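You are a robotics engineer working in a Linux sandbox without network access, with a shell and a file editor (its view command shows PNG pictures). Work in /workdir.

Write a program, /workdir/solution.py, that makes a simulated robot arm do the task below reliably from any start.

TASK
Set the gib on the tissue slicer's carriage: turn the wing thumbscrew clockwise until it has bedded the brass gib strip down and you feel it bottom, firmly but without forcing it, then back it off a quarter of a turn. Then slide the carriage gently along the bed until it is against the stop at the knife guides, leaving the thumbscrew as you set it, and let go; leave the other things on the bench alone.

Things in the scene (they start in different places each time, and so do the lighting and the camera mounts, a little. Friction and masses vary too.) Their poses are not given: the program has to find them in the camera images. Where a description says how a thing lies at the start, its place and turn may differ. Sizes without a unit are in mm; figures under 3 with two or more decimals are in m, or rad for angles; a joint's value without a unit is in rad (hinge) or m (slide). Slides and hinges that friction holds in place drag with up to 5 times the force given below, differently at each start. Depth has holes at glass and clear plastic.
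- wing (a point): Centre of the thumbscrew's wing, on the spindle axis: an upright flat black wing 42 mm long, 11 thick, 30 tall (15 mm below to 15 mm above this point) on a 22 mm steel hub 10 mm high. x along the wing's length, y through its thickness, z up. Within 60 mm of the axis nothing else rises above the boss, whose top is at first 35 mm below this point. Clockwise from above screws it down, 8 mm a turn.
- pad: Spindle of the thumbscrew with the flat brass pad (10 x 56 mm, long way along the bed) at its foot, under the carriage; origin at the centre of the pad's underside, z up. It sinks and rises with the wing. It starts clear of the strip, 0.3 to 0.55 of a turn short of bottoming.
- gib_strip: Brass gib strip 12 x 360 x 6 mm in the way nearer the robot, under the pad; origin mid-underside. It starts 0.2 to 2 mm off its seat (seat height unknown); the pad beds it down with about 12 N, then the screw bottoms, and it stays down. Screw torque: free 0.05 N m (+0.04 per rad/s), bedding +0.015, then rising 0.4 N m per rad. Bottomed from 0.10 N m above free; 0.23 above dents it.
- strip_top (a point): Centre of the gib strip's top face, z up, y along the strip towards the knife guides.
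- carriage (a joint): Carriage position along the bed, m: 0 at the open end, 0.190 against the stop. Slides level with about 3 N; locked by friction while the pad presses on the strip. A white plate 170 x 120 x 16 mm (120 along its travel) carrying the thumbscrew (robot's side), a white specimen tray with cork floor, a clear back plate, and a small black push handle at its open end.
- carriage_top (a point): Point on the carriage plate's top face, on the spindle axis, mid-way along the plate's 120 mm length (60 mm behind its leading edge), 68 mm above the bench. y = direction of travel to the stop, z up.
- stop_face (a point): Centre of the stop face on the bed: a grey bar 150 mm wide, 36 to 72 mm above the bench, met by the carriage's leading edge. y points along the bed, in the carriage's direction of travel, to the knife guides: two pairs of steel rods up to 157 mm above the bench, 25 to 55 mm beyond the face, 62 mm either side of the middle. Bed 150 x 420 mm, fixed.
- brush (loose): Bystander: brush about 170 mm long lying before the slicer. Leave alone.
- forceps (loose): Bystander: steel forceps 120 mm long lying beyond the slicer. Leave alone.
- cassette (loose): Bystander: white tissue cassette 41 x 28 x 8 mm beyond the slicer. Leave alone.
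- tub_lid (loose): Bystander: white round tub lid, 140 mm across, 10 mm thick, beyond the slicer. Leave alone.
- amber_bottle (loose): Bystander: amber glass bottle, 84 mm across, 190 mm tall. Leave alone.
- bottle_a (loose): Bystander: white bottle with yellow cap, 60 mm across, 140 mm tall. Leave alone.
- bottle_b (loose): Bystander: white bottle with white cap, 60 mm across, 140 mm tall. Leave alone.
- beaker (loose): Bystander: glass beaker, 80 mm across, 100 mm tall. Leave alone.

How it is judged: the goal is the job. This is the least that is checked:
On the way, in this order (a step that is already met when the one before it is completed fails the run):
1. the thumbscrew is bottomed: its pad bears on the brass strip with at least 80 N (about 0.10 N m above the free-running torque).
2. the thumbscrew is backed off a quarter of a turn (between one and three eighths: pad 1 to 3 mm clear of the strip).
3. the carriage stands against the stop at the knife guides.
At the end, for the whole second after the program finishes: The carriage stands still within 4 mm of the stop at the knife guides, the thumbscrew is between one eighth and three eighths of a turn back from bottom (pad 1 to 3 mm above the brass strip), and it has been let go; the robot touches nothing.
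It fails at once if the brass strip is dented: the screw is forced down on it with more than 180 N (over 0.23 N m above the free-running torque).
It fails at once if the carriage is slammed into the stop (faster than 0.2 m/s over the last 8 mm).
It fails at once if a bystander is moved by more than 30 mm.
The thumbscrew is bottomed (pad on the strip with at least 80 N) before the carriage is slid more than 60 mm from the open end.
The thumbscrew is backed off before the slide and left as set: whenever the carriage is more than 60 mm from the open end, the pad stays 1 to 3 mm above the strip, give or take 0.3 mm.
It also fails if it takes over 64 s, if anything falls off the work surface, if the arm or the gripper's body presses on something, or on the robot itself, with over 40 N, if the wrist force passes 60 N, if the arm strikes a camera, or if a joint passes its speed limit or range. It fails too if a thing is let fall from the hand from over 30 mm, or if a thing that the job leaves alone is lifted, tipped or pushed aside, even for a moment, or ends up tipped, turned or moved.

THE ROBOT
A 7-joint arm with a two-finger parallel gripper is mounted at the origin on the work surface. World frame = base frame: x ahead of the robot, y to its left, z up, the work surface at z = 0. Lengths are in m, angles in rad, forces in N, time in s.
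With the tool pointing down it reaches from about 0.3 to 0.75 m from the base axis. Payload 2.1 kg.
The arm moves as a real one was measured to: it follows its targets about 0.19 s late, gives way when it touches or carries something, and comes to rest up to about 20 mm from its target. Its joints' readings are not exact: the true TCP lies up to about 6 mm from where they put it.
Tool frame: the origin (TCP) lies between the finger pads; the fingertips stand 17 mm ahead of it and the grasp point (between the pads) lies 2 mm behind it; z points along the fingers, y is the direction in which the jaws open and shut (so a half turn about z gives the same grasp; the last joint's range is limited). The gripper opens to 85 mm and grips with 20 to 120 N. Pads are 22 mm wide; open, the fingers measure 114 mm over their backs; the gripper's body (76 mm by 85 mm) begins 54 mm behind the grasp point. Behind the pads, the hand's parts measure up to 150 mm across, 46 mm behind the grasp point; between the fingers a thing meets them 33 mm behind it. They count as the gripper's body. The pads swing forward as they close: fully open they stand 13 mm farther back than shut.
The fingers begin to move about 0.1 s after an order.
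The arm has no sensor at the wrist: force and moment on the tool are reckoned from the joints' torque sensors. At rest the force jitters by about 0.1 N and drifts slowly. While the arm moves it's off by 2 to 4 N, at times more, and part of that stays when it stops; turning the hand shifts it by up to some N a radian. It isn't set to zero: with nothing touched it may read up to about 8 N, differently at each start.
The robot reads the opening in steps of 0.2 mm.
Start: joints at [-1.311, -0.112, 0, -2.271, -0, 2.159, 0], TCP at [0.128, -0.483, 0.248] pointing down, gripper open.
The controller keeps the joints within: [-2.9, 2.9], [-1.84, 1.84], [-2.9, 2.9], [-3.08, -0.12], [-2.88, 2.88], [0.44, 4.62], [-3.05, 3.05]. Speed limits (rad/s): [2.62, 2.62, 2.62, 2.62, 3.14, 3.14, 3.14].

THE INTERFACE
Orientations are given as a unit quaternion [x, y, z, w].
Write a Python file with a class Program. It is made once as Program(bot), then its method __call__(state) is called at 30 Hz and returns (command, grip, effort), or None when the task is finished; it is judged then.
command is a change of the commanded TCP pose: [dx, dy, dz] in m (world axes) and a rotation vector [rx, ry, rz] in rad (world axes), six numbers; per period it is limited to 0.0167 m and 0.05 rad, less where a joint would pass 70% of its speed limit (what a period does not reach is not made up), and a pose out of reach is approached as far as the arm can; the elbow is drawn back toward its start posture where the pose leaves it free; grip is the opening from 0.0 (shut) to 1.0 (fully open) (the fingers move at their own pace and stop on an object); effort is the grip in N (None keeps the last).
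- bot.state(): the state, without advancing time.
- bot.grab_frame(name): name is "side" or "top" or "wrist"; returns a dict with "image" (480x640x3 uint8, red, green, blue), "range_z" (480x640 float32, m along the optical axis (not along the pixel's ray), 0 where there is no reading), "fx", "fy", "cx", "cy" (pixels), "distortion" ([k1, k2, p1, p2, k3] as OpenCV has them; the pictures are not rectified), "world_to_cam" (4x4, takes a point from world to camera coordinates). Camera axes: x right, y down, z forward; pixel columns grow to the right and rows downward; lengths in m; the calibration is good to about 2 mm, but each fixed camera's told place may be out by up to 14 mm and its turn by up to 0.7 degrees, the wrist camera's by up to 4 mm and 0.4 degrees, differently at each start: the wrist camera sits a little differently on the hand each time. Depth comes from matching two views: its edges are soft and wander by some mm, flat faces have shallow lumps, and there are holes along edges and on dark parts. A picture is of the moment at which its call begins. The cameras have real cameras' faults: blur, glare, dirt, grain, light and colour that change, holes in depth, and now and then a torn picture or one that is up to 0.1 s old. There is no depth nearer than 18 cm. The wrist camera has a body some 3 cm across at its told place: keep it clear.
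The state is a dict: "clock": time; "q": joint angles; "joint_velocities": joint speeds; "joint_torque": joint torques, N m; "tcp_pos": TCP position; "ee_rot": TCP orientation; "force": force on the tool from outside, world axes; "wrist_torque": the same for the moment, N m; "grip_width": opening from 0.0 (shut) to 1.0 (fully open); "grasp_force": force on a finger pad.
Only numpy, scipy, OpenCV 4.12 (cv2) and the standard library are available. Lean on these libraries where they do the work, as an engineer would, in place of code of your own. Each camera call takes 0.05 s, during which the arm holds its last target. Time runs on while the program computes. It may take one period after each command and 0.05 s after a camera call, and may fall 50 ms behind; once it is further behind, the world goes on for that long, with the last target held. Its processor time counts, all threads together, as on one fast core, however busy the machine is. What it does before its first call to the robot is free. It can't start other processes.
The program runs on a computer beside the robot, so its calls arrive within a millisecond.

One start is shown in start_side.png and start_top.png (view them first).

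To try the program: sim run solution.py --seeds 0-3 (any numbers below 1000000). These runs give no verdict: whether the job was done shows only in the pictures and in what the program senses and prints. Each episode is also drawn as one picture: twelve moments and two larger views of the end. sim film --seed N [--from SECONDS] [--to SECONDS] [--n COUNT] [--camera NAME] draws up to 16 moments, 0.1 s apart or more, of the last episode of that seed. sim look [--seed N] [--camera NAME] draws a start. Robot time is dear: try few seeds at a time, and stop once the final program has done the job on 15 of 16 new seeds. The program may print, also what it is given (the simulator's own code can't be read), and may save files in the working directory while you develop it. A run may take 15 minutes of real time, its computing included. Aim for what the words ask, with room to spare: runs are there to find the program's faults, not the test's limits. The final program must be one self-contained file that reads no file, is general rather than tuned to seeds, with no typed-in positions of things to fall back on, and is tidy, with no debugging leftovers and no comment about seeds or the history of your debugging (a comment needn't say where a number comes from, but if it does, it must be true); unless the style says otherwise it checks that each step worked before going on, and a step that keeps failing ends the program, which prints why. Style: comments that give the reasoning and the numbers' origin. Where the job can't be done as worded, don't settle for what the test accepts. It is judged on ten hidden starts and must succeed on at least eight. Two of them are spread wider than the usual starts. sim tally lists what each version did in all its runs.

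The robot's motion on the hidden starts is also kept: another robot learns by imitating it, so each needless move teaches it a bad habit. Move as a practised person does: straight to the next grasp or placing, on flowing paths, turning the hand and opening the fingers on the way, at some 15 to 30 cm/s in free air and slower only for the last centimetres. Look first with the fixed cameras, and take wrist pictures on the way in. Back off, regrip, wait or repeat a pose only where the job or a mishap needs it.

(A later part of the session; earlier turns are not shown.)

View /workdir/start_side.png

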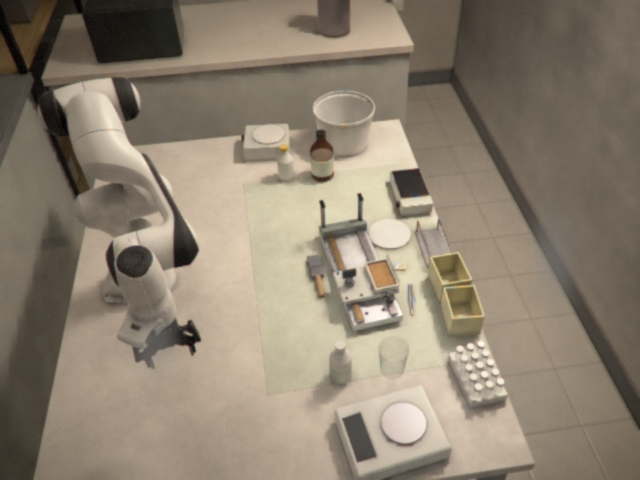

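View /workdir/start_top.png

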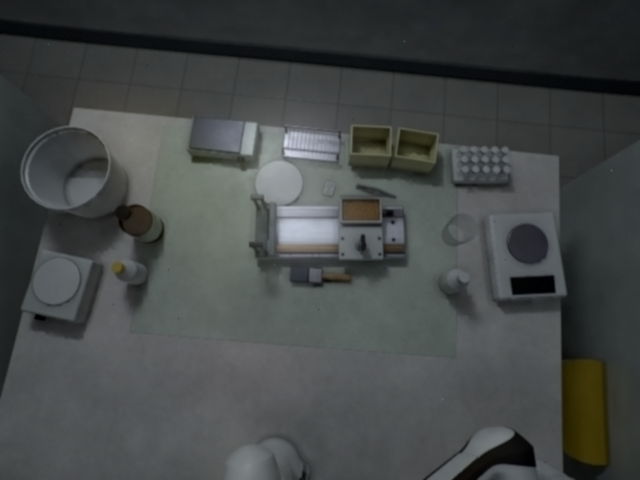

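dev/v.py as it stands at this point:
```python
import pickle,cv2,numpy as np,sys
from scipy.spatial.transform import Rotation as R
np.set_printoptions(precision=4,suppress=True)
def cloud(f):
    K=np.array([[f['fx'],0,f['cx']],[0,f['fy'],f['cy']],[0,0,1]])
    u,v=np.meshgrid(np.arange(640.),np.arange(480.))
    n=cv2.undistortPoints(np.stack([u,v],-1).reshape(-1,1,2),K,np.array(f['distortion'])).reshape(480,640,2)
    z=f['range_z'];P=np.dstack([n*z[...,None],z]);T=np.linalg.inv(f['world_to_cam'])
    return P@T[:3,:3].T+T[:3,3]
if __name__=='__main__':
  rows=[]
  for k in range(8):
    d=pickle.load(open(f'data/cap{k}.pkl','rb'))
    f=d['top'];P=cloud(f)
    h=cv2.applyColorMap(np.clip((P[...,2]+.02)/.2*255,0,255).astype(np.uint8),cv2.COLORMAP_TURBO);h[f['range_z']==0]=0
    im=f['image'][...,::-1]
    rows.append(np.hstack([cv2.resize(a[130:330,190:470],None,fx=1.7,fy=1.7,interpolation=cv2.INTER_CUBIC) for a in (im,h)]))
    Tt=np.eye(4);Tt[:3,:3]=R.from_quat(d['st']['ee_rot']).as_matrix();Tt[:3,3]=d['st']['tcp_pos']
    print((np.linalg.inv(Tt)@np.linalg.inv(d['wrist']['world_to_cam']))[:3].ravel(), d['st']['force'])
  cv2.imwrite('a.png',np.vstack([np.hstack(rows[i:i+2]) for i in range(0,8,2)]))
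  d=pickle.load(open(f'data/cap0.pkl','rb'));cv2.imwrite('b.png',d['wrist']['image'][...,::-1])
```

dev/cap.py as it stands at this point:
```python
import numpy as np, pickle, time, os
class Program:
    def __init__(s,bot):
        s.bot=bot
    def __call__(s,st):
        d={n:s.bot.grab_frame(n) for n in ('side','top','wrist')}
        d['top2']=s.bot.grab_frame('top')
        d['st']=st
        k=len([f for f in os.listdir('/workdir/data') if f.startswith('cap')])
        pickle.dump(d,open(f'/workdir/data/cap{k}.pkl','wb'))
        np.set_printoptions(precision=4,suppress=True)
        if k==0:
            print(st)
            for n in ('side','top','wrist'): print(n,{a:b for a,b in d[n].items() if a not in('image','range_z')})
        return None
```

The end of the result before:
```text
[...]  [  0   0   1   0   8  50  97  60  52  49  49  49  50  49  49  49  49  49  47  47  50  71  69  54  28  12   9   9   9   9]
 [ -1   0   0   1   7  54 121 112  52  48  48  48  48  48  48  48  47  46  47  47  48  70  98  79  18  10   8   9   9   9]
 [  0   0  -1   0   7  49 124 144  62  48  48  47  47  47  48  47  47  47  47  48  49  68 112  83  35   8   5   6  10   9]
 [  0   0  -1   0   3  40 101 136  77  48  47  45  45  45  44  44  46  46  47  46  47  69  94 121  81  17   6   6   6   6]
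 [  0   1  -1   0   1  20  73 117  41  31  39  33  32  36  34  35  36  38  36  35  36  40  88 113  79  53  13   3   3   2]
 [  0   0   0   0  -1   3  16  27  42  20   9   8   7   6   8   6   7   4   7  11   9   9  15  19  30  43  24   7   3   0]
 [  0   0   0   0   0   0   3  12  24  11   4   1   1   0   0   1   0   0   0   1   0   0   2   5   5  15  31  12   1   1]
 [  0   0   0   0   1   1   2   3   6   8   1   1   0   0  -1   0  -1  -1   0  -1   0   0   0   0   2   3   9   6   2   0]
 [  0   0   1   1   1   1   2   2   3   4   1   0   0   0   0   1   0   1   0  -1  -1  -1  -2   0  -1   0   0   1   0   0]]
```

```bash
cd /workdir; cat > dev/e1.py <<'E'
import numpy as np, cv2, pickle, os
from scipy.spatial.transform import Rotation as R
from scipy import ndimage as ni
def cloud(f):
    K=np.array([[f['fx'],0,f['cx']],[0,f['fy'],f['cy']],[0,0,1]])
    v,u=np.nonzero(f['range_z']>0);z=f['range_z'][v,u][:,None]
    n=cv2.undistortPoints(np.c_[u,v].astype(np.float32).reshape(-1,1,2),K,np.array(f['distortion'])).reshape(-1,2)
    T=np.linalg.inv(f['world_to_cam'])
    return np.c_[n*z,z]@T[:3,:3].T+T[:3,3]
def find(f):
    P=cloud(f);P=P[(P[:,0]>.2)&(P[:,0]<.9)&(abs(P[:,1])<.5)]
    m=abs(P[:,2])<.03
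    for t in(.012,.006,.004):
        A=np.c_[P[:,:2],np.ones(len(P))];c=np.linalg.lstsq(A[m],P[m,2],rcond=None)[0];h=P[:,2]-A@c;m=abs(h)<t
    s=.004;ij=((P[:,:2]-[.2,-.5])/s).astype(int);H=np.zeros((176,251));np.maximum.at(H,tuple(ij.T),h)
    L,n=ni.label(ni.binary_closing(H>.025));l=np.argmax(np.bincount(L.ravel())[1:])+1
    sel=(L[tuple(ij.T)]==l)&(h>.025);Q=P[sel];hq=h[sel]
    (cx,cy),(w,hh),a=cv2.minAreaRect(Q[hq<.055,:2].astype(np.float32))
    a=np.radians(a+(90 if w<hh else 0));u=np.array([np.cos(a),np.sin(a)]);u*=np.sign(u[1]);v=np.array([u[1],-u[0]])
    B=np.c_[(P[:,:2]-[cx,cy])@v,(P[:,:2]-[cx,cy])@u,h]
    W=P[(abs(B[:,0])<.09)&(B[:,1]<.05)&(B[:,1]>-.2)&(h>.1)][:,:2]
    e=np.linalg.eigh(np.cov(W.T))[1][:,1];e*=np.sign(e[0])
    return W.mean(0),np.arctan2(e[1],e[0]),u
def down(y): return R.from_euler('z',y)*R.from_euler('x',np.pi)
class Program:
    def __init__(s,bot):
        s.bot=bot;s.g=s.run();s.log=[];s.fr=[]
    def __call__(s,st):
        s.st=st
        r=next(s.g,None)
        if r is None:
            k=len([f for f in os.listdir('/workdir/data') if f.startswith('e1')])
            pickle.dump((s.log,s.fr),open(f'/workdir/data/e1_{k}.pkl','wb'))
        else: s.log.append(dict(st,cp=s.p.copy(),cy=s.y))
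        return r
    def move(s,p,y,T,g=1.):
        p0,y0=s.p.copy(),s.y;n=int(T*30)
        for i in range(1,n+1):
            t=i/n;k=t*t*(3-2*t);pn=p0+(p-p0)*k;yn=y0+(y-y0)*k
            c=np.r_[pn-s.p,0,0,yn-s.y];s.p,s.y=pn,yn
            yield c,g,40
    def snap(s): s.fr.append((s.bot.state(),s.bot.grab_frame('wrist')))
    def run(s):
        w,a,u=find(s.bot.grab_frame('top'));print(w,a,u)
        s.p=np.array([.128,-.483,.248]);s.y=-1.311
        yield from s.move(np.r_[w,.28],a,3)
        yield from s.move(s.p,s.y,1);s.snap()
        yield from s.move(np.r_[w,.2],a,1)
        yield from s.move(s.p,s.y,1);s.snap()
        yield from s.move(np.r_[w,.2],a+np.pi/2,2)
        yield from s.move(s.p,s.y,1);s.snap()
        yield from s.move(np.r_[w,.2],a+2.9,2)
        yield from s.move(s.p,s.y,1);s.snap()
        yield from s.move(np.r_[w,.2],a-1,6,0.13)
        yield from s.move(s.p,s.y,1,0.13);s.snap()
        yield from s.move(np.r_[w,.2],a-1.5,3,0.)
        yield from s.move(np.r_[w,.2],a,2,.5);s.snap()
        yield from s.move(np.r_[w+u*.17,.2],a,3,.5);s.snap()
        yield from s.move(s.p,s.y,1,.5)
E
sim run dev/e1.py --seeds 0
cat > dev/plot.py <<'E'
import numpy as np,cv2
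def plot(t,panels,fn,W=1500,H=170):
    ims=[]
    for name,Y in panels:
        Y=np.array(Y,float);Y=Y.reshape(len(t),-1);im=np.full((H,W,3),255,np.uint8)
        lo,hi=np.nanmin(Y),np.nanmax(Y);hi+=1e-9
        X=70+(t-t[0])/(t[-1]-t[0])*(W-80)
        for v in np.linspace(lo,hi,5):
            y=int(H-10-(v-lo)/(hi-lo)*(H-25));cv2.line(im,(70,y),(W,y),(225,225,225));cv2.putText(im,'%.3f'%v,(0,y+4),0,.42,(0,0,0))
        for v in np.arange(np.ceil(t[0]),t[-1]):
            x=int(70+(v-t[0])/(t[-1]-t[0])*(W-80));cv2.line(im,(x,0),(x,H),(225,225,225));cv2.putText(im,'%d'%v,(x,H-1),0,.35,(0,0,0))
        for j in range(Y.shape[1]):
            cv2.polylines(im,[np.c_[X,H-10-(Y[:,j]-lo)/(hi-lo)*(H-25)].astype(np.int32)],False,[(0,0,220),(0,150,0),(220,0,0),(0,0,0),(200,0,200),(0,170,220),(170,170,0)][j],1,cv2.LINE_AA)
        cv2.putText(im,name,(80,12),0,.5,(0,0,0));ims.append(im)
    cv2.imwrite(fn,np.vstack(ims))
E
cat > dev/p1.py <<'E'
import sys;sys.path.insert(0,'dev')
from v import *;from plot import plot
log,fr=pickle.load(open('data/e1_0.pkl','rb'))
g=lambda k:np.array([l[k] for l in log]);t=g('clock');M=R.from_quat(g('ee_rot')).as_matrix();yaw=np.unwrap(np.arctan2(M[:,1,0],M[:,0,0]))
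plot(t,[('pos',g('tcp_pos')),('err',np.clip(g('tcp_pos')-np.roll(g('cp'),6,0),-.03,.03)),('yaw,q7',np.c_[yaw,g('cy'),g('q')[:,6]]),('yawerr tilt',np.clip(np.c_[yaw-np.roll(g('cy'),6),M[:,:2,2]],-.05,.05)),('F',g('force')),('M',g('wrist_torque')),('Mz, tau7',np.c_[g('wrist_torque')[:,2],g('joint_torque')[:,6]]),('grip',g('grip_width'))],'a.png')
rows=[]
for st,f in fr[:6]:
    P=cloud(f);h=cv2.applyColorMap(np.clip((P[...,2]+.02)/.17*255,0,255).astype(np.uint8),cv2.COLORMAP_TURBO);h[f['range_z']==0]=0
    rows.append((f['image'][...,::-1],h))
cv2.imwrite('b.png',np.vstack([np.hstack([r[j] for r in rows[i:i+3]]) for i in (0,3) for j in (0,1)]))
E
python3 dev/p1.py
```

View /workdir/a.png

View /workdir/b.png

```text
seed 0: ran (29.7 s)
  peaks (forces smoothed over 0.04 s; joint_speed as a share of its limit): {'wrist_N': 0.65, 'joint_speed': 0.68}
  printed:
    [0.48807566 0.00339232] 0.34647540588149056 [-0.25497098  0.9669487 ]
seed 0 drawn, picture: /workdir/pics/film_9_0.png
1 run
```

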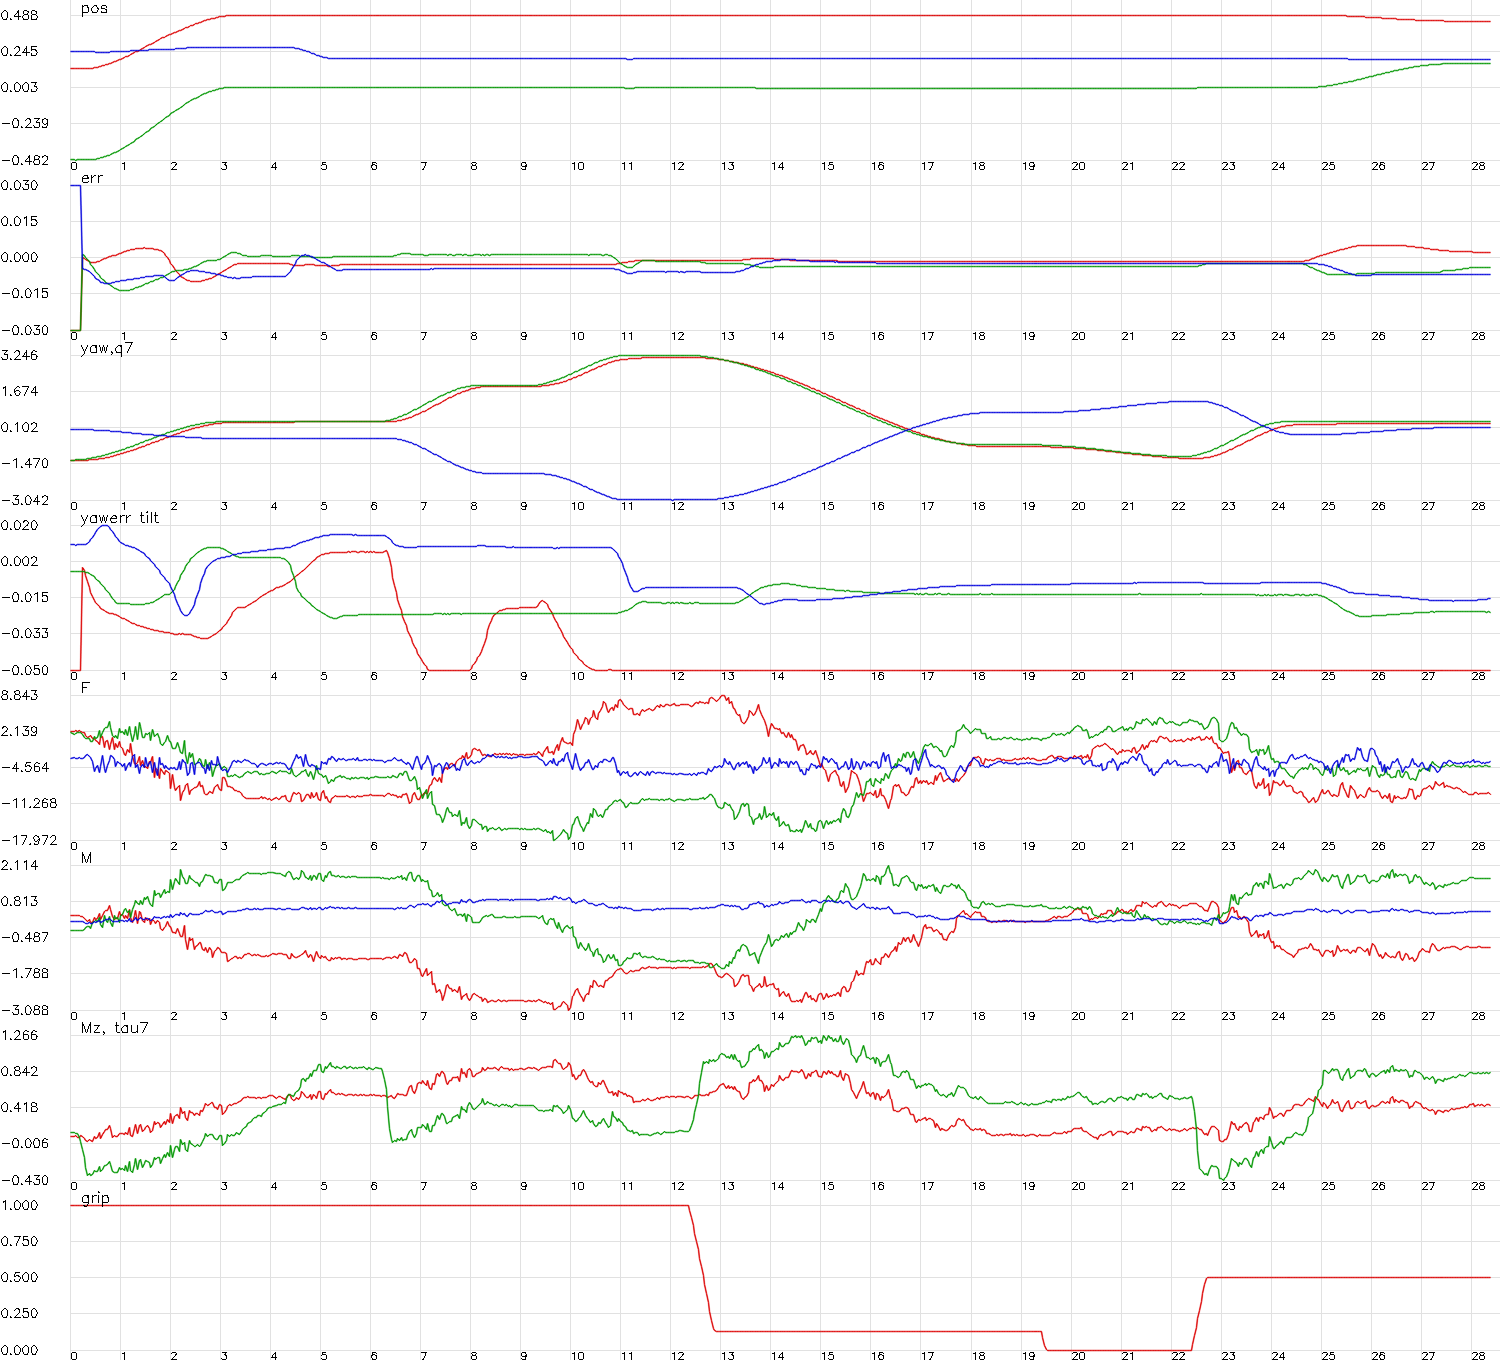

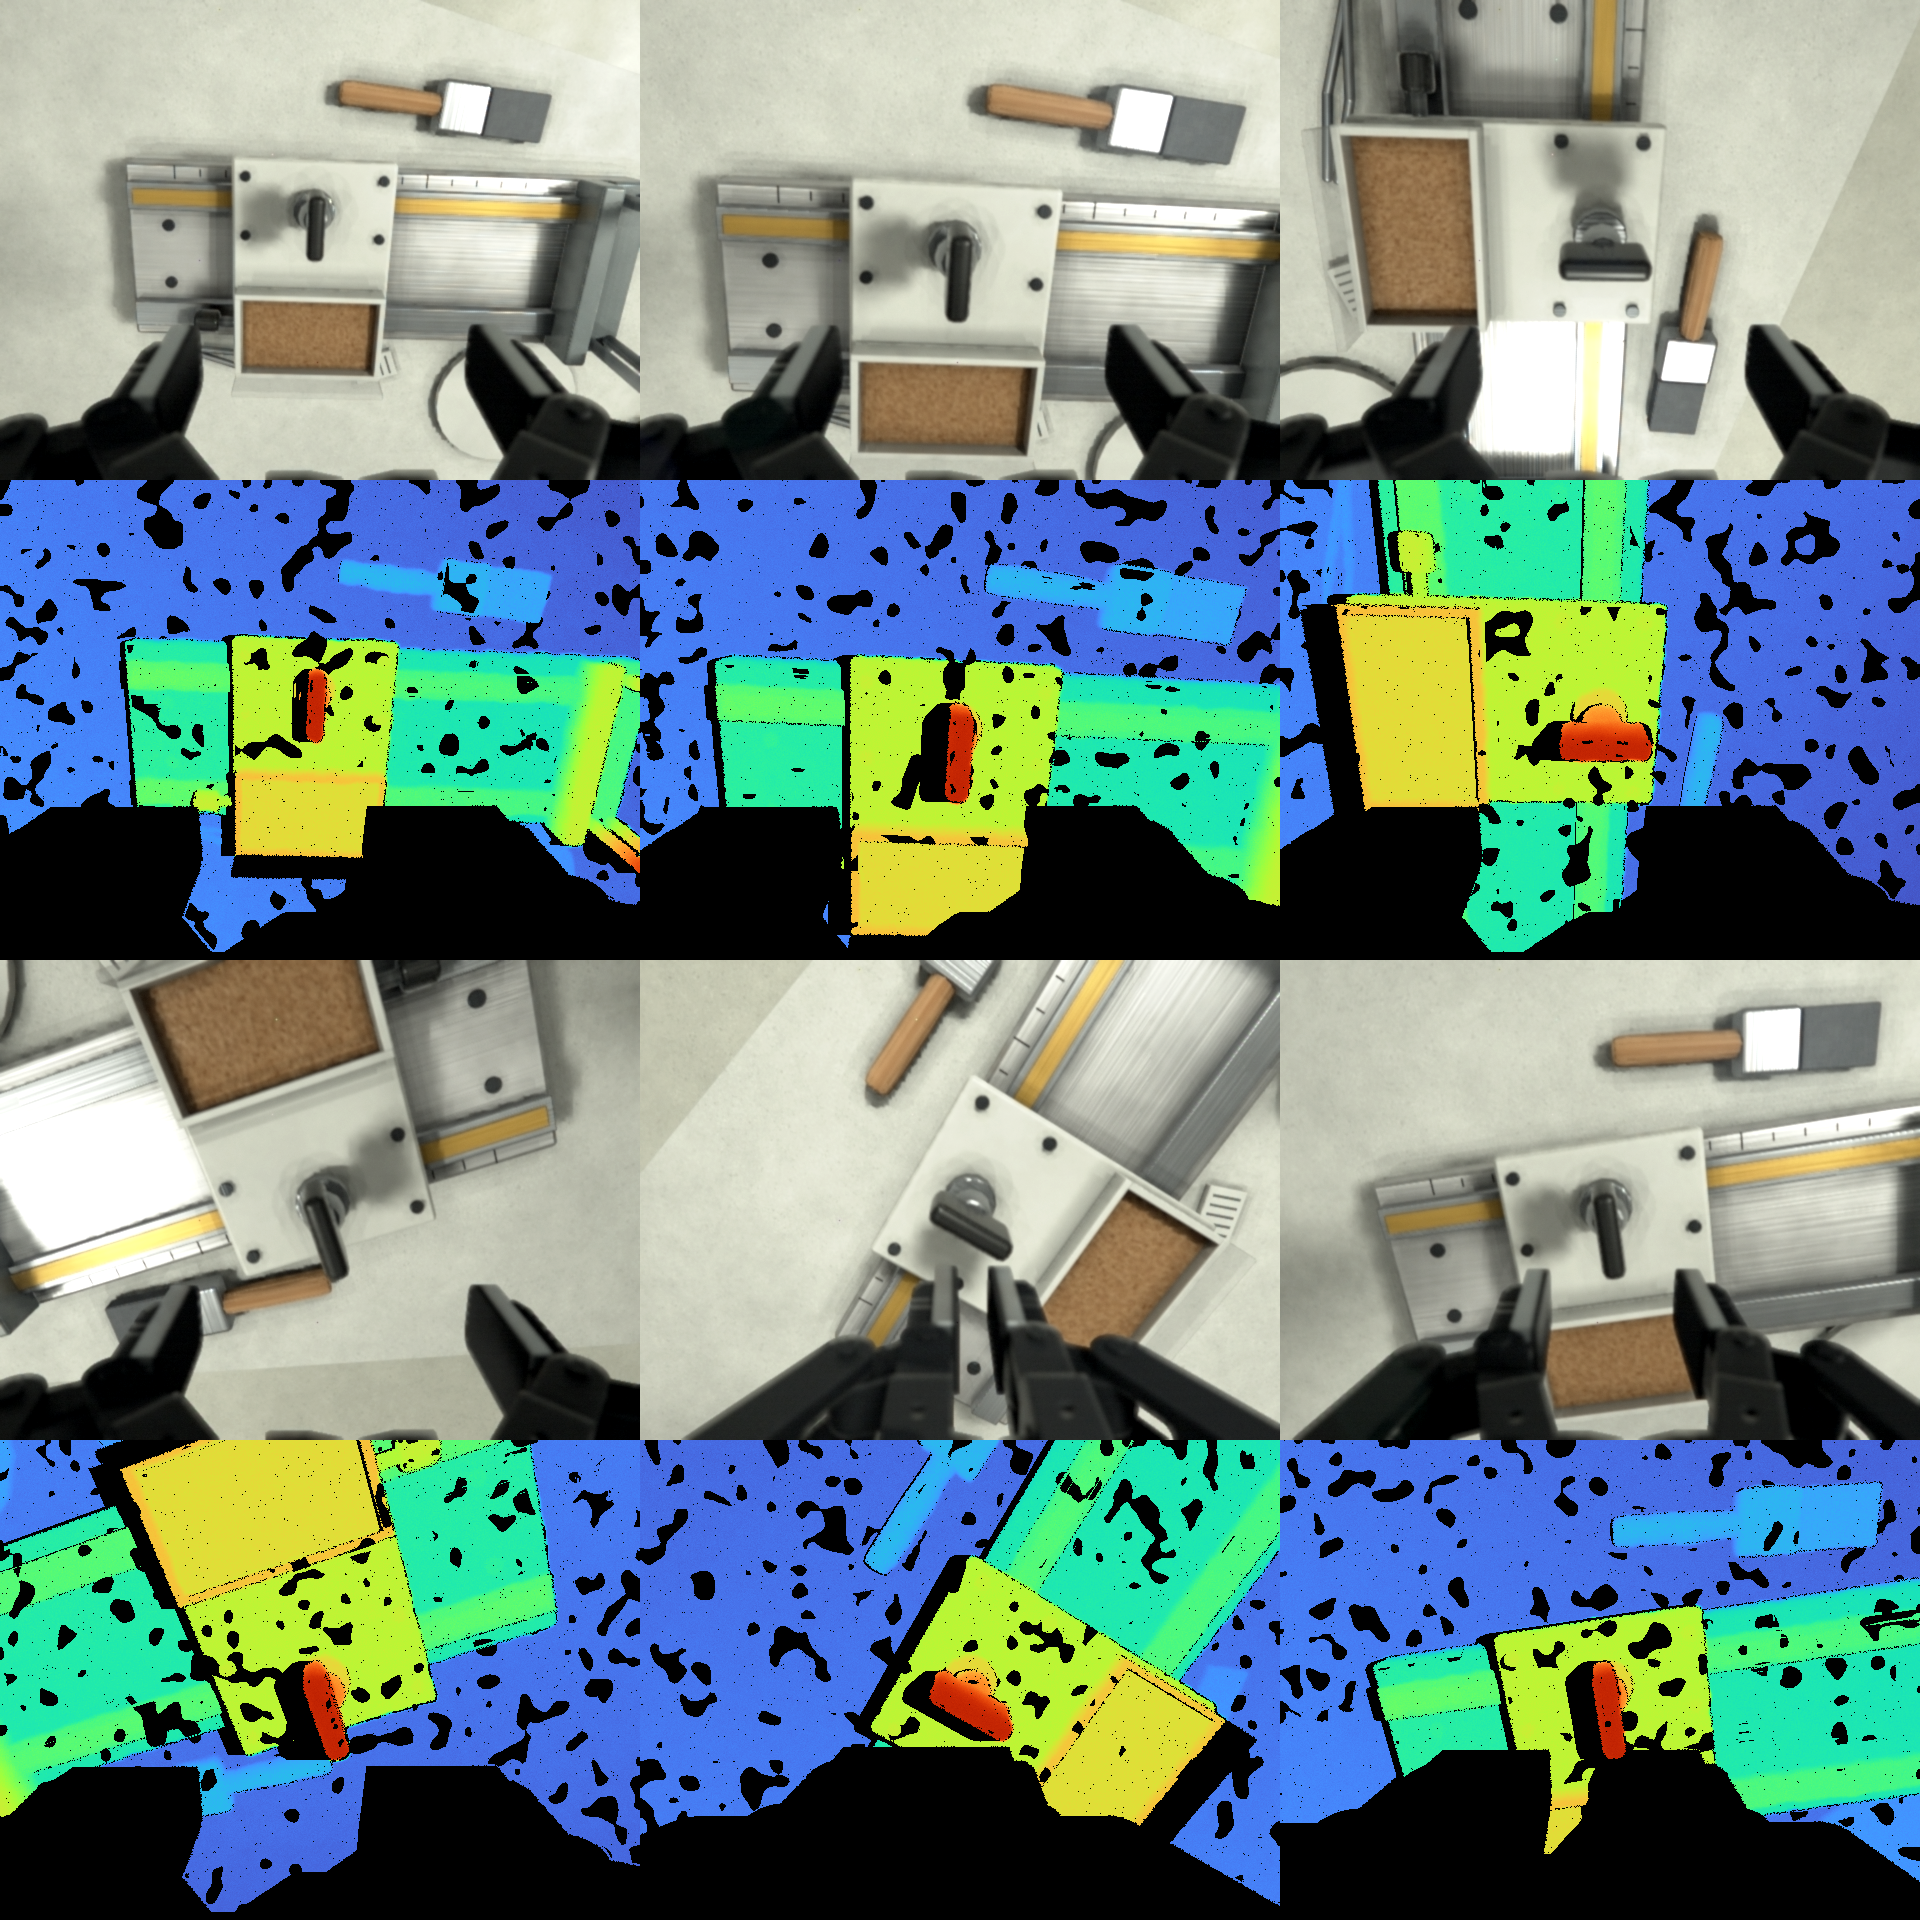

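```bash
cd /workdir; cat > dev/p2.py <<'E'
import sys;sys.path.insert(0,'dev')
from v import *;from plot import plot
log,fr=pickle.load(open('data/e1_0.pkl','rb'))
g=lambda k:np.array([l[k] for l in log]);t=g('clock');Rm=R.from_quat(g('ee_rot')).as_matrix();yaw=np.unwrap(np.arctan2(Rm[:,1,0],Rm[:,0,0]))
F=g('force');M=g('wrist_torque');tau=g('joint_torque')
res=[]
for name,(F_,M_) in dict(world=(F,M),tool=(np.einsum('nji,nj->ni',Rm,F),np.einsum('nji,nj->ni',Rm,M))).items():
  A=np.c_[F_,np.ones(len(t))];c=np.linalg.lstsq(A,M_,rcond=None)[0];r=M_-A@c;print(name,'\n',c.T,r.std(0));res.append((name,r));res.append((name+'z',r[:,2]))
  c=np.linalg.lstsq(np.diff(F_,axis=0),np.diff(M_,axis=0),rcond=None)[0];print(c.T,(np.diff(M_,axis=0)-np.diff(F_,axis=0)@c).std(0),np.diff(M_,axis=0).std(0))
W=np.c_[F,M*5];print(np.linalg.svd(W-W.mean(0),full_matrices=False)[1:])
plot(t,res+[('tau7+-Mz',np.c_[tau[:,6]-M[:,2]]),('tau7+Mz',np.c_[tau[:,6]+M[:,2]]),('q7d',g('joint_velocities')[:,6]),('tau',tau-tau[150])],'a.png')
E
python3 dev/p2.py
```

View /workdir/a.png

```text
world 
 [[ 0.0184  0.1707  0.0109  0.064 ]
 [-0.1741  0.0168  0.0001  0.0951]
 [-0.0074 -0.039   0.0053  0.2241]] [0.0511 0.0429 0.0638]
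[[-0.0014  0.1605  0.0235]
 [-0.1596  0.0066 -0.0043]
 [-0.0243 -0.0023 -0.0035]] [0.0318 0.0362 0.0295] [0.1138 0.1158 0.034 ]
tool 
 [[-0.     -0.1713 -0.0449  0.0401]
 [ 0.1716  0.001  -0.0135 -0.0207]
 [ 0.0492  0.0149  0.      0.0097]] [0.0279 0.0288 0.0117]
[[-0.0011 -0.1585 -0.0434]
 [ 0.1605  0.0031 -0.0141]
 [ 0.0442  0.0132 -0.0007]] [0.0288 0.0283 0.0121] [0.1117 0.1161 0.0341]
(array([252.5829, 197.7435,  27.2677,   9.236 ,   5.9796,   3.9967]), array([[-0.3612,  0.6606,  0.0122,  0.5316,  0.3702, -0.1154],
       [ 0.6588,  0.3566, -0.038 ,  0.3636, -0.5441, -0.0951],
       [ 0.0262, -0.019 ,  0.9976,  0.0442, -0.0267,  0.0334],
       [-0.0841,  0.0826, -0.0383,  0.1385, -0.123 ,  0.9748],
       [-0.365 , -0.553 , -0.035 ,  0.653 , -0.3441, -0.1222],
       [ 0.5427, -0.3514, -0.0233,  0.3709,  0.6578,  0.106 ]]))
```

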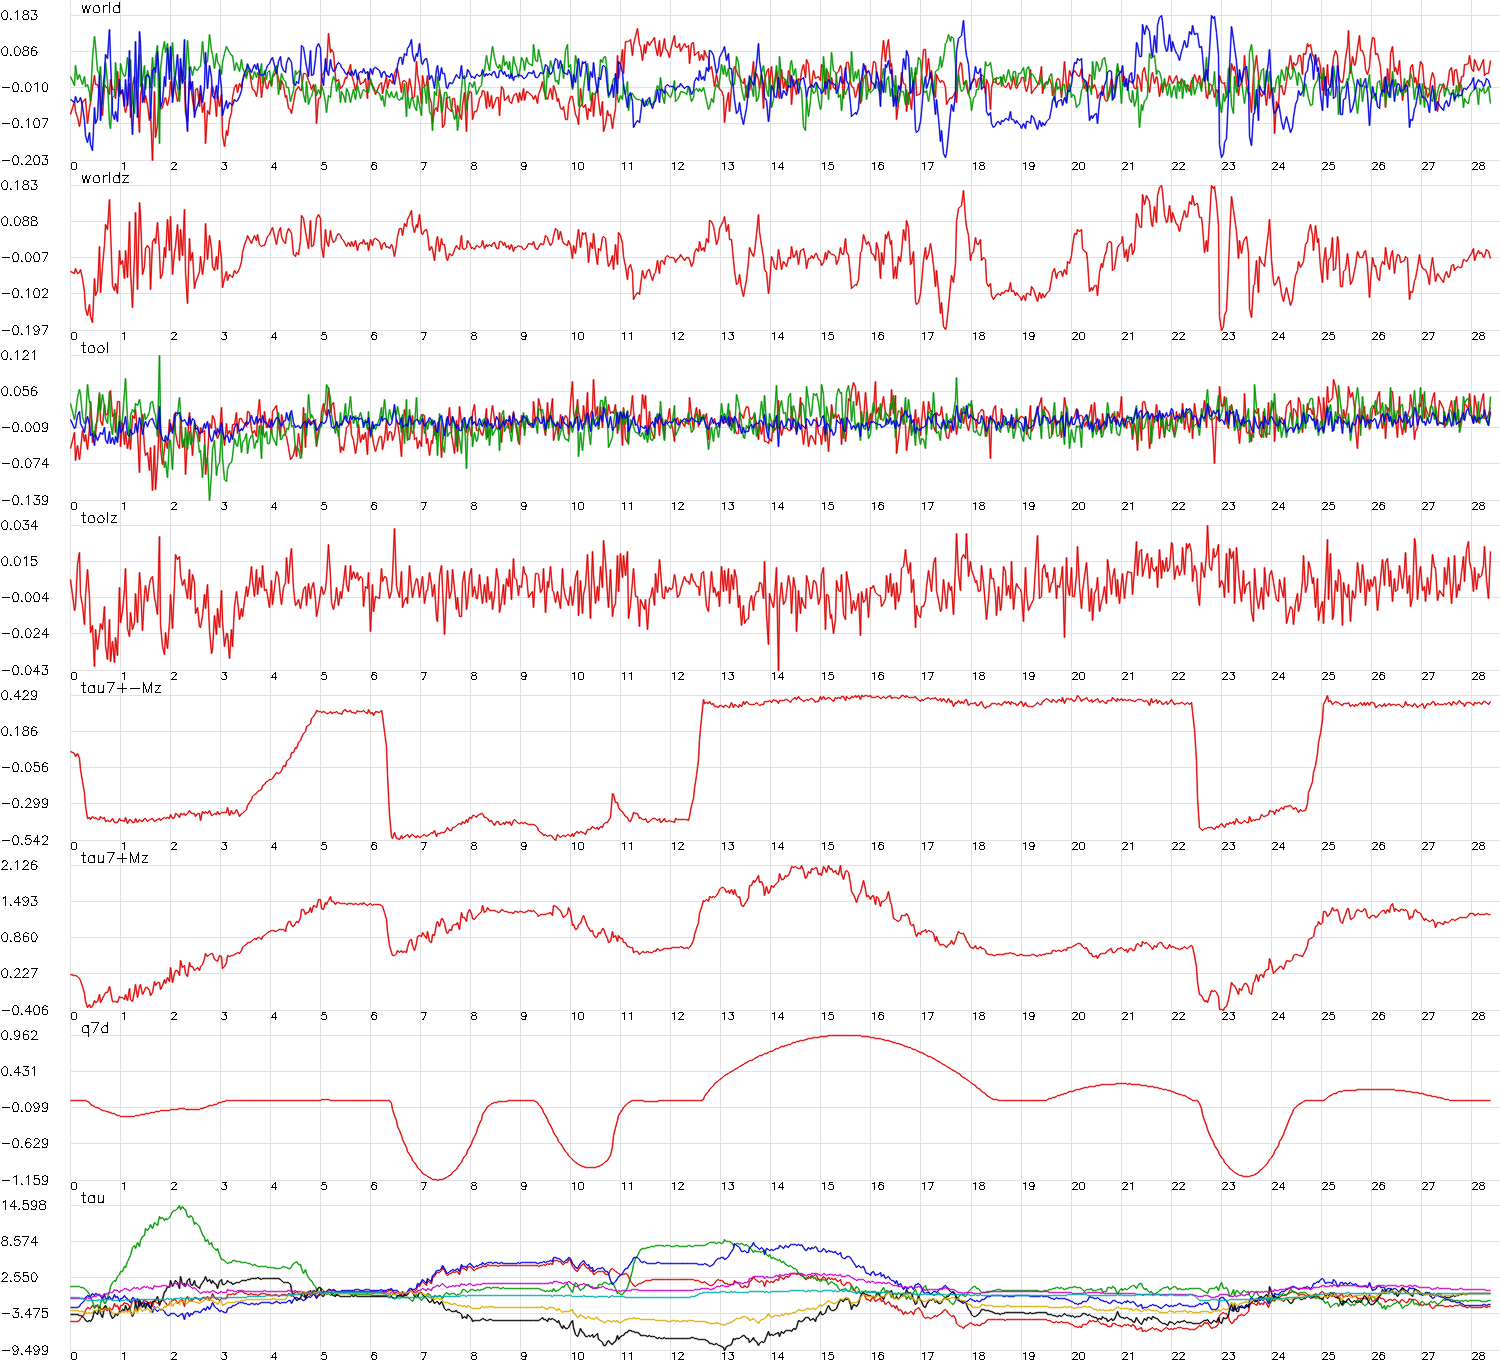

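```bash
cd /workdir; cat > dev/p3.py <<'E'
import sys;sys.path.insert(0,'dev')
from v import *;from plot import plot
log,fr=pickle.load(open('data/e1_0.pkl','rb'))
g=lambda k:np.array([l[k] for l in log]);t=g('clock');Rm=R.from_quat(g('ee_rot')).as_matrix();yaw=np.unwrap(np.arctan2(Rm[:,1,0],Rm[:,0,0]))
F=g('force');M=g('wrist_torque');tau=g('joint_torque');q=g('q');qd=g('joint_velocities');cy=g('cy')
print(np.unique(np.diff(t).round(4),return_counts=True))
print('q noise',q[160:180].std(0)*1e3,qd[160:180].std(0)*1e3)
fr_=tau[:,6]-M[:,2]
for lo,hi in((14,24.3),(5.5,10.5)):
  m=(t>lo)&(t<hi);best=[]
  for d in np.arange(0,.2,.01):
    c7=np.interp(t-d,t,-cy)
    A=np.c_[c7-q[:,6],qd[:,6],np.ones(len(t))];c=np.linalg.lstsq(A[m],fr_[m],rcond=None)[0];best.append(((fr_-A@c)[m].std(),d,c,A@c))
  for b in sorted(best,key=lambda b:b[0])[:4]:print(b[:3])
  b=min(best,key=lambda b:b[0])
  if lo==14: P=[('fit',np.c_[fr_,b[3]][m]),('res',(fr_-b[3])[m]),('q',(q-q[m][0])[m,:6]),('qd',qd[m,6]),('lag',(-cy-q[:,6])[m])];tm=t[m]
plot(tm,P,'a.png',H=220)
E
python3 dev/p3.py
```

View /workdir/a.png

```text
(array([0.0333, 0.0334, 0.0833]), array([551, 280,   8]))
q noise [9.9925 0.0202 9.8952 0.0249 1.0203 0.1294 0.778 ] [4.1079 0.9247 3.5454 0.7863 0.9369 1.6832 1.0093]
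(np.float64(0.08591429896609315), np.float64(0.04), array([ 9.4674, -1.3639,  1.2534]))
(np.float64(0.08640796387230697), np.float64(0.05), array([ 9.5692, -1.2874,  1.2636]))
(np.float64(0.08666574429175607), np.float64(0.03), array([ 9.2802, -1.4212,  1.2334]))
(np.float64(0.08805822111786825), np.float64(0.06), array([ 9.588 , -1.1948,  1.2641]))
(np.float64(0.03318423386553536), np.float64(0.09), array([17.3259, -2.3402, -0.1513]))
(np.float64(0.03975793804628857), np.float64(0.08), array([16.7918, -2.4198, -0.1434]))
(np.float64(0.042519818938889606), np.float64(0.1), array([17.519 , -2.2009, -0.1603]))
(np.float64(0.0551736828599584), np.float64(0.07), array([15.9979, -2.4439, -0.1369]))
```

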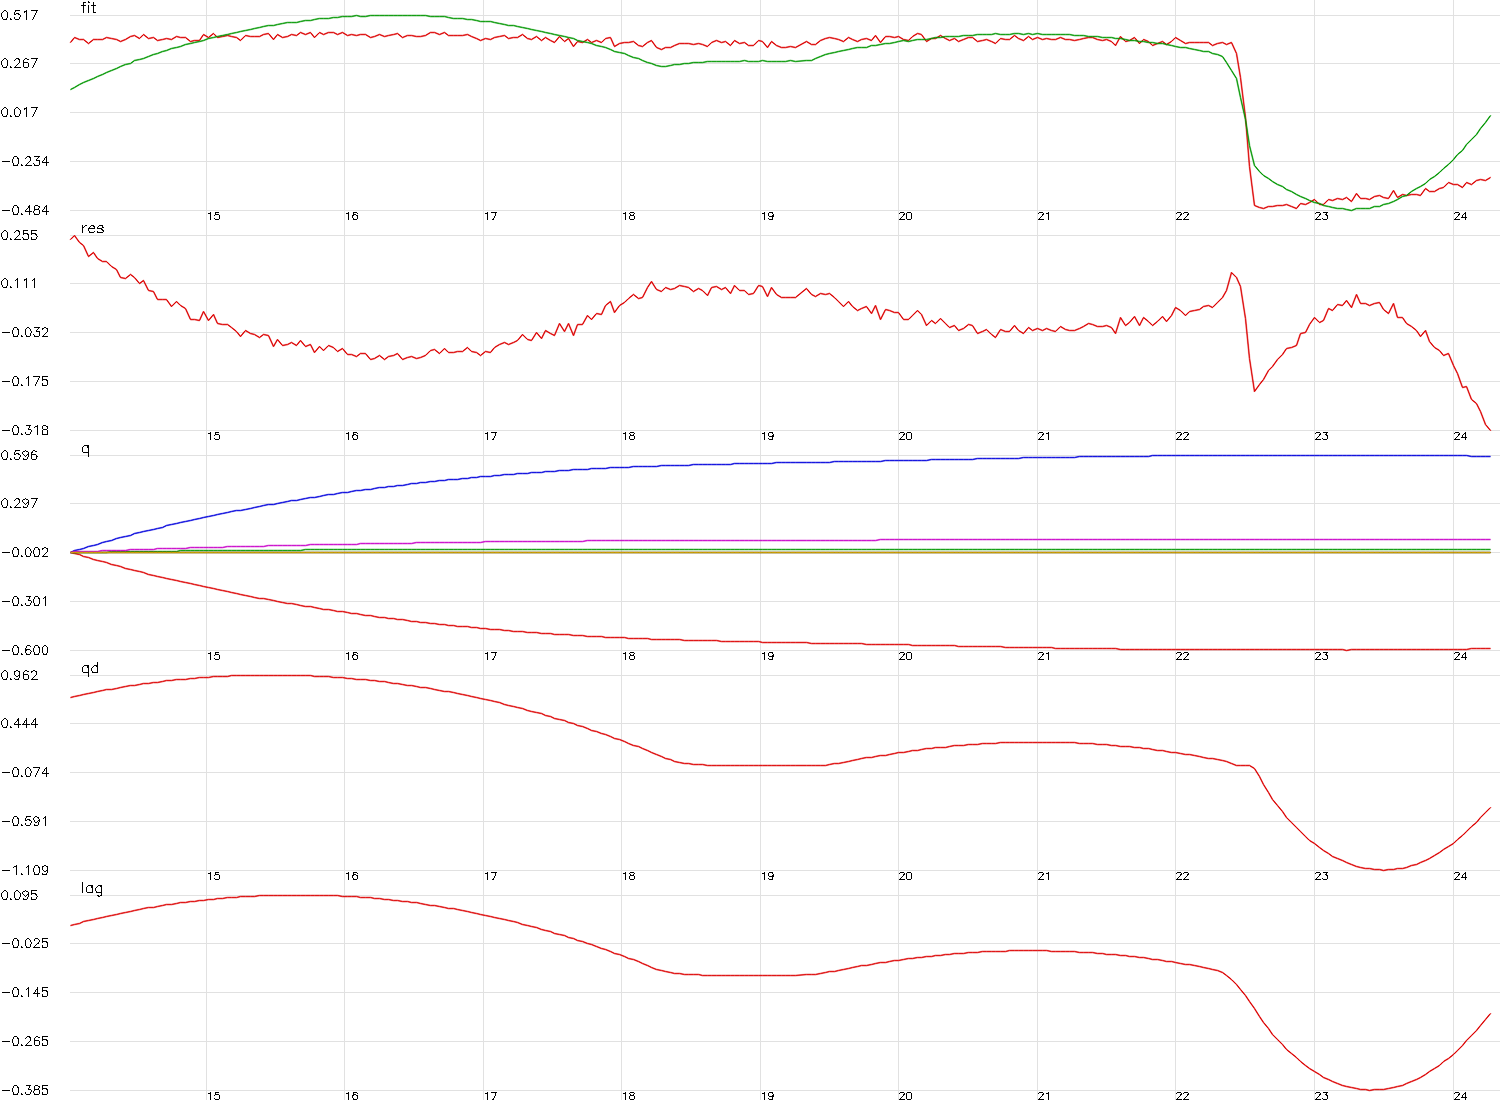

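```bash
cd /workdir; cat > dev/kin.py <<'E'
import numpy as np
from scipy.spatial.transform import Rotation as R
DH=[(0,.333,0),(0,0,-1),(0,.316,1),(.0825,0,1),(-.0825,.384,-1),(0,0,1),(.088,0,1)]
def fk(q):
    T=np.eye(4);Z=[];O=[]
    for (a,d,al),x in zip(DH,q):
        ca,sa=np.cos(al*np.pi/2),np.sin(al*np.pi/2);c,s=np.cos(x),np.sin(x)
        T=T@np.array([[c,-s,0,a],[s*ca,c*ca,-sa,-sa*d],[s*sa,c*sa,ca,ca*d],[0,0,0,1]]);Z.append(T[:3,2]);O.append(T[:3,3])
    return T,np.array(Z),np.array(O)
def jac(q,p):
    T,Z,O=fk(q);return np.vstack([np.cross(Z,p-O).T,Z.T])
def down(y): return R.from_euler('z',y)*R.from_euler('x',np.pi)
E
cat > dev/p4.py <<'E'
import sys;sys.path.insert(0,'dev')
from v import *;from plot import plot;from kin import *
log,fr=pickle.load(open('data/e1_0.pkl','rb'))
g=lambda k:np.array([l[k] for l in log]);t=g('clock');Rq=R.from_quat(g('ee_rot'));Rm=Rq.as_matrix()
F=g('force');M=g('wrist_torque');tau=g('joint_torque');q=g('q');qd=g('joint_velocities');cy=g('cy');cp=g('cp');p=g('tcp_pos')
for i in(0,200,400,700):
    T=fk(q[i])[0];print(T[:3,:3].T@(p[i]-T[:3,3]),R.from_matrix(T[:3,:3].T@Rm[i]).as_rotvec(),q[i])
T=fk([-1.311, -0.112, 0, -2.271, -0, 2.159, 0])[0];print(T)
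J=np.array([jac(a,b) for a,b in zip(q,p)]);Ji=np.linalg.pinv(J)
fr_=tau[:,6]-M[:,2]
P=[]
for lo,hi in((0.2,10.5),(13,28),):
  m=(t>lo)&(t<hi);best=[]
  for d in np.arange(0.0,.2,.01):
    c=np.array([np.interp(t-d,t,x) for x in np.c_[cp,cy].T]).T
    e=np.c_[c[:,:3]-p,(down(c[:,3])*Rq.inv()).as_rotvec()];eq=np.einsum('nij,nj->ni',Ji,e)
    A=np.c_[eq[:,6],qd[:,6],np.ones(len(t))];c=np.linalg.lstsq(A[m],fr_[m],rcond=None)[0];best.append(((fr_-A@c)[m].std(),d,c,A@c,eq))
  for b in sorted(best,key=lambda b:b[0])[:4]:print(b[:3])
  b=min(best,key=lambda b:b[0])
  P+=[('fit',np.c_[fr_,np.clip(b[3],-.7,.7)]),('res',np.clip(fr_-b[3],-.1,.1))]
plot(t,P+[('q',q[:,:6]-q[150,:6]),('eq',np.clip(b[4][:,:6]-qd[:,:6]*.13,-.03,.03))],'a.png',H=220)
E
python3 dev/p4.py
```

View /workdir/a.png

```text
[ 0.     -0.      0.2634] [0. 0. 0.] [-1.311  -0.1039  0.0001 -2.2733 -0.      2.1588  0.0001]
[ 0.     -0.      0.2634] [0. 0. 0.] [-0.1013 -0.0666  0.1071 -2.363   0.0215  2.2735 -0.5654]
[0.     0.     0.2634] [-0.  0.  0.] [ 0.7439 -0.0898 -0.7335 -2.363  -0.0976  2.2797 -2.7079]
[-0.     -0.      0.2634] [ 0. -0.  0.] [ 0.0237 -0.0725 -0.0186 -2.3661 -0.0125  2.2797  0.3826]
[[ 0.2569 -0.9664 -0.      0.1284]
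 [-0.9664 -0.2569  0.     -0.4831]
 [-0.      0.     -1.      0.5118]
 [ 0.      0.      0.      1.    ]]
(np.float64(0.11372663398169984), np.float64(0.09), array([13.766 , -1.6301, -0.0655]))
(np.float64(0.11384436879684852), np.float64(0.08), array([13.5271, -1.7276, -0.0634]))
(np.float64(0.11525897632928006), np.float64(0.1), array([13.896 , -1.513 , -0.0686]))
(np.float64(0.11544494089465546), np.float64(0.07), array([13.1959, -1.8051, -0.0623]))
(np.float64(0.04384429604631394), np.float64(0.1), array([21.4024, -2.6347,  2.2737]))
(np.float64(0.045870893601899346), np.float64(0.09), array([21.1985, -2.8165,  2.2541]))
(np.float64(0.04677173167448078), np.float64(0.11), array([21.2903, -2.406 ,  2.2623]))
(np.float64(0.053078104260324936), np.float64(0.12), array([20.9278, -2.1487,  2.2263]))
```

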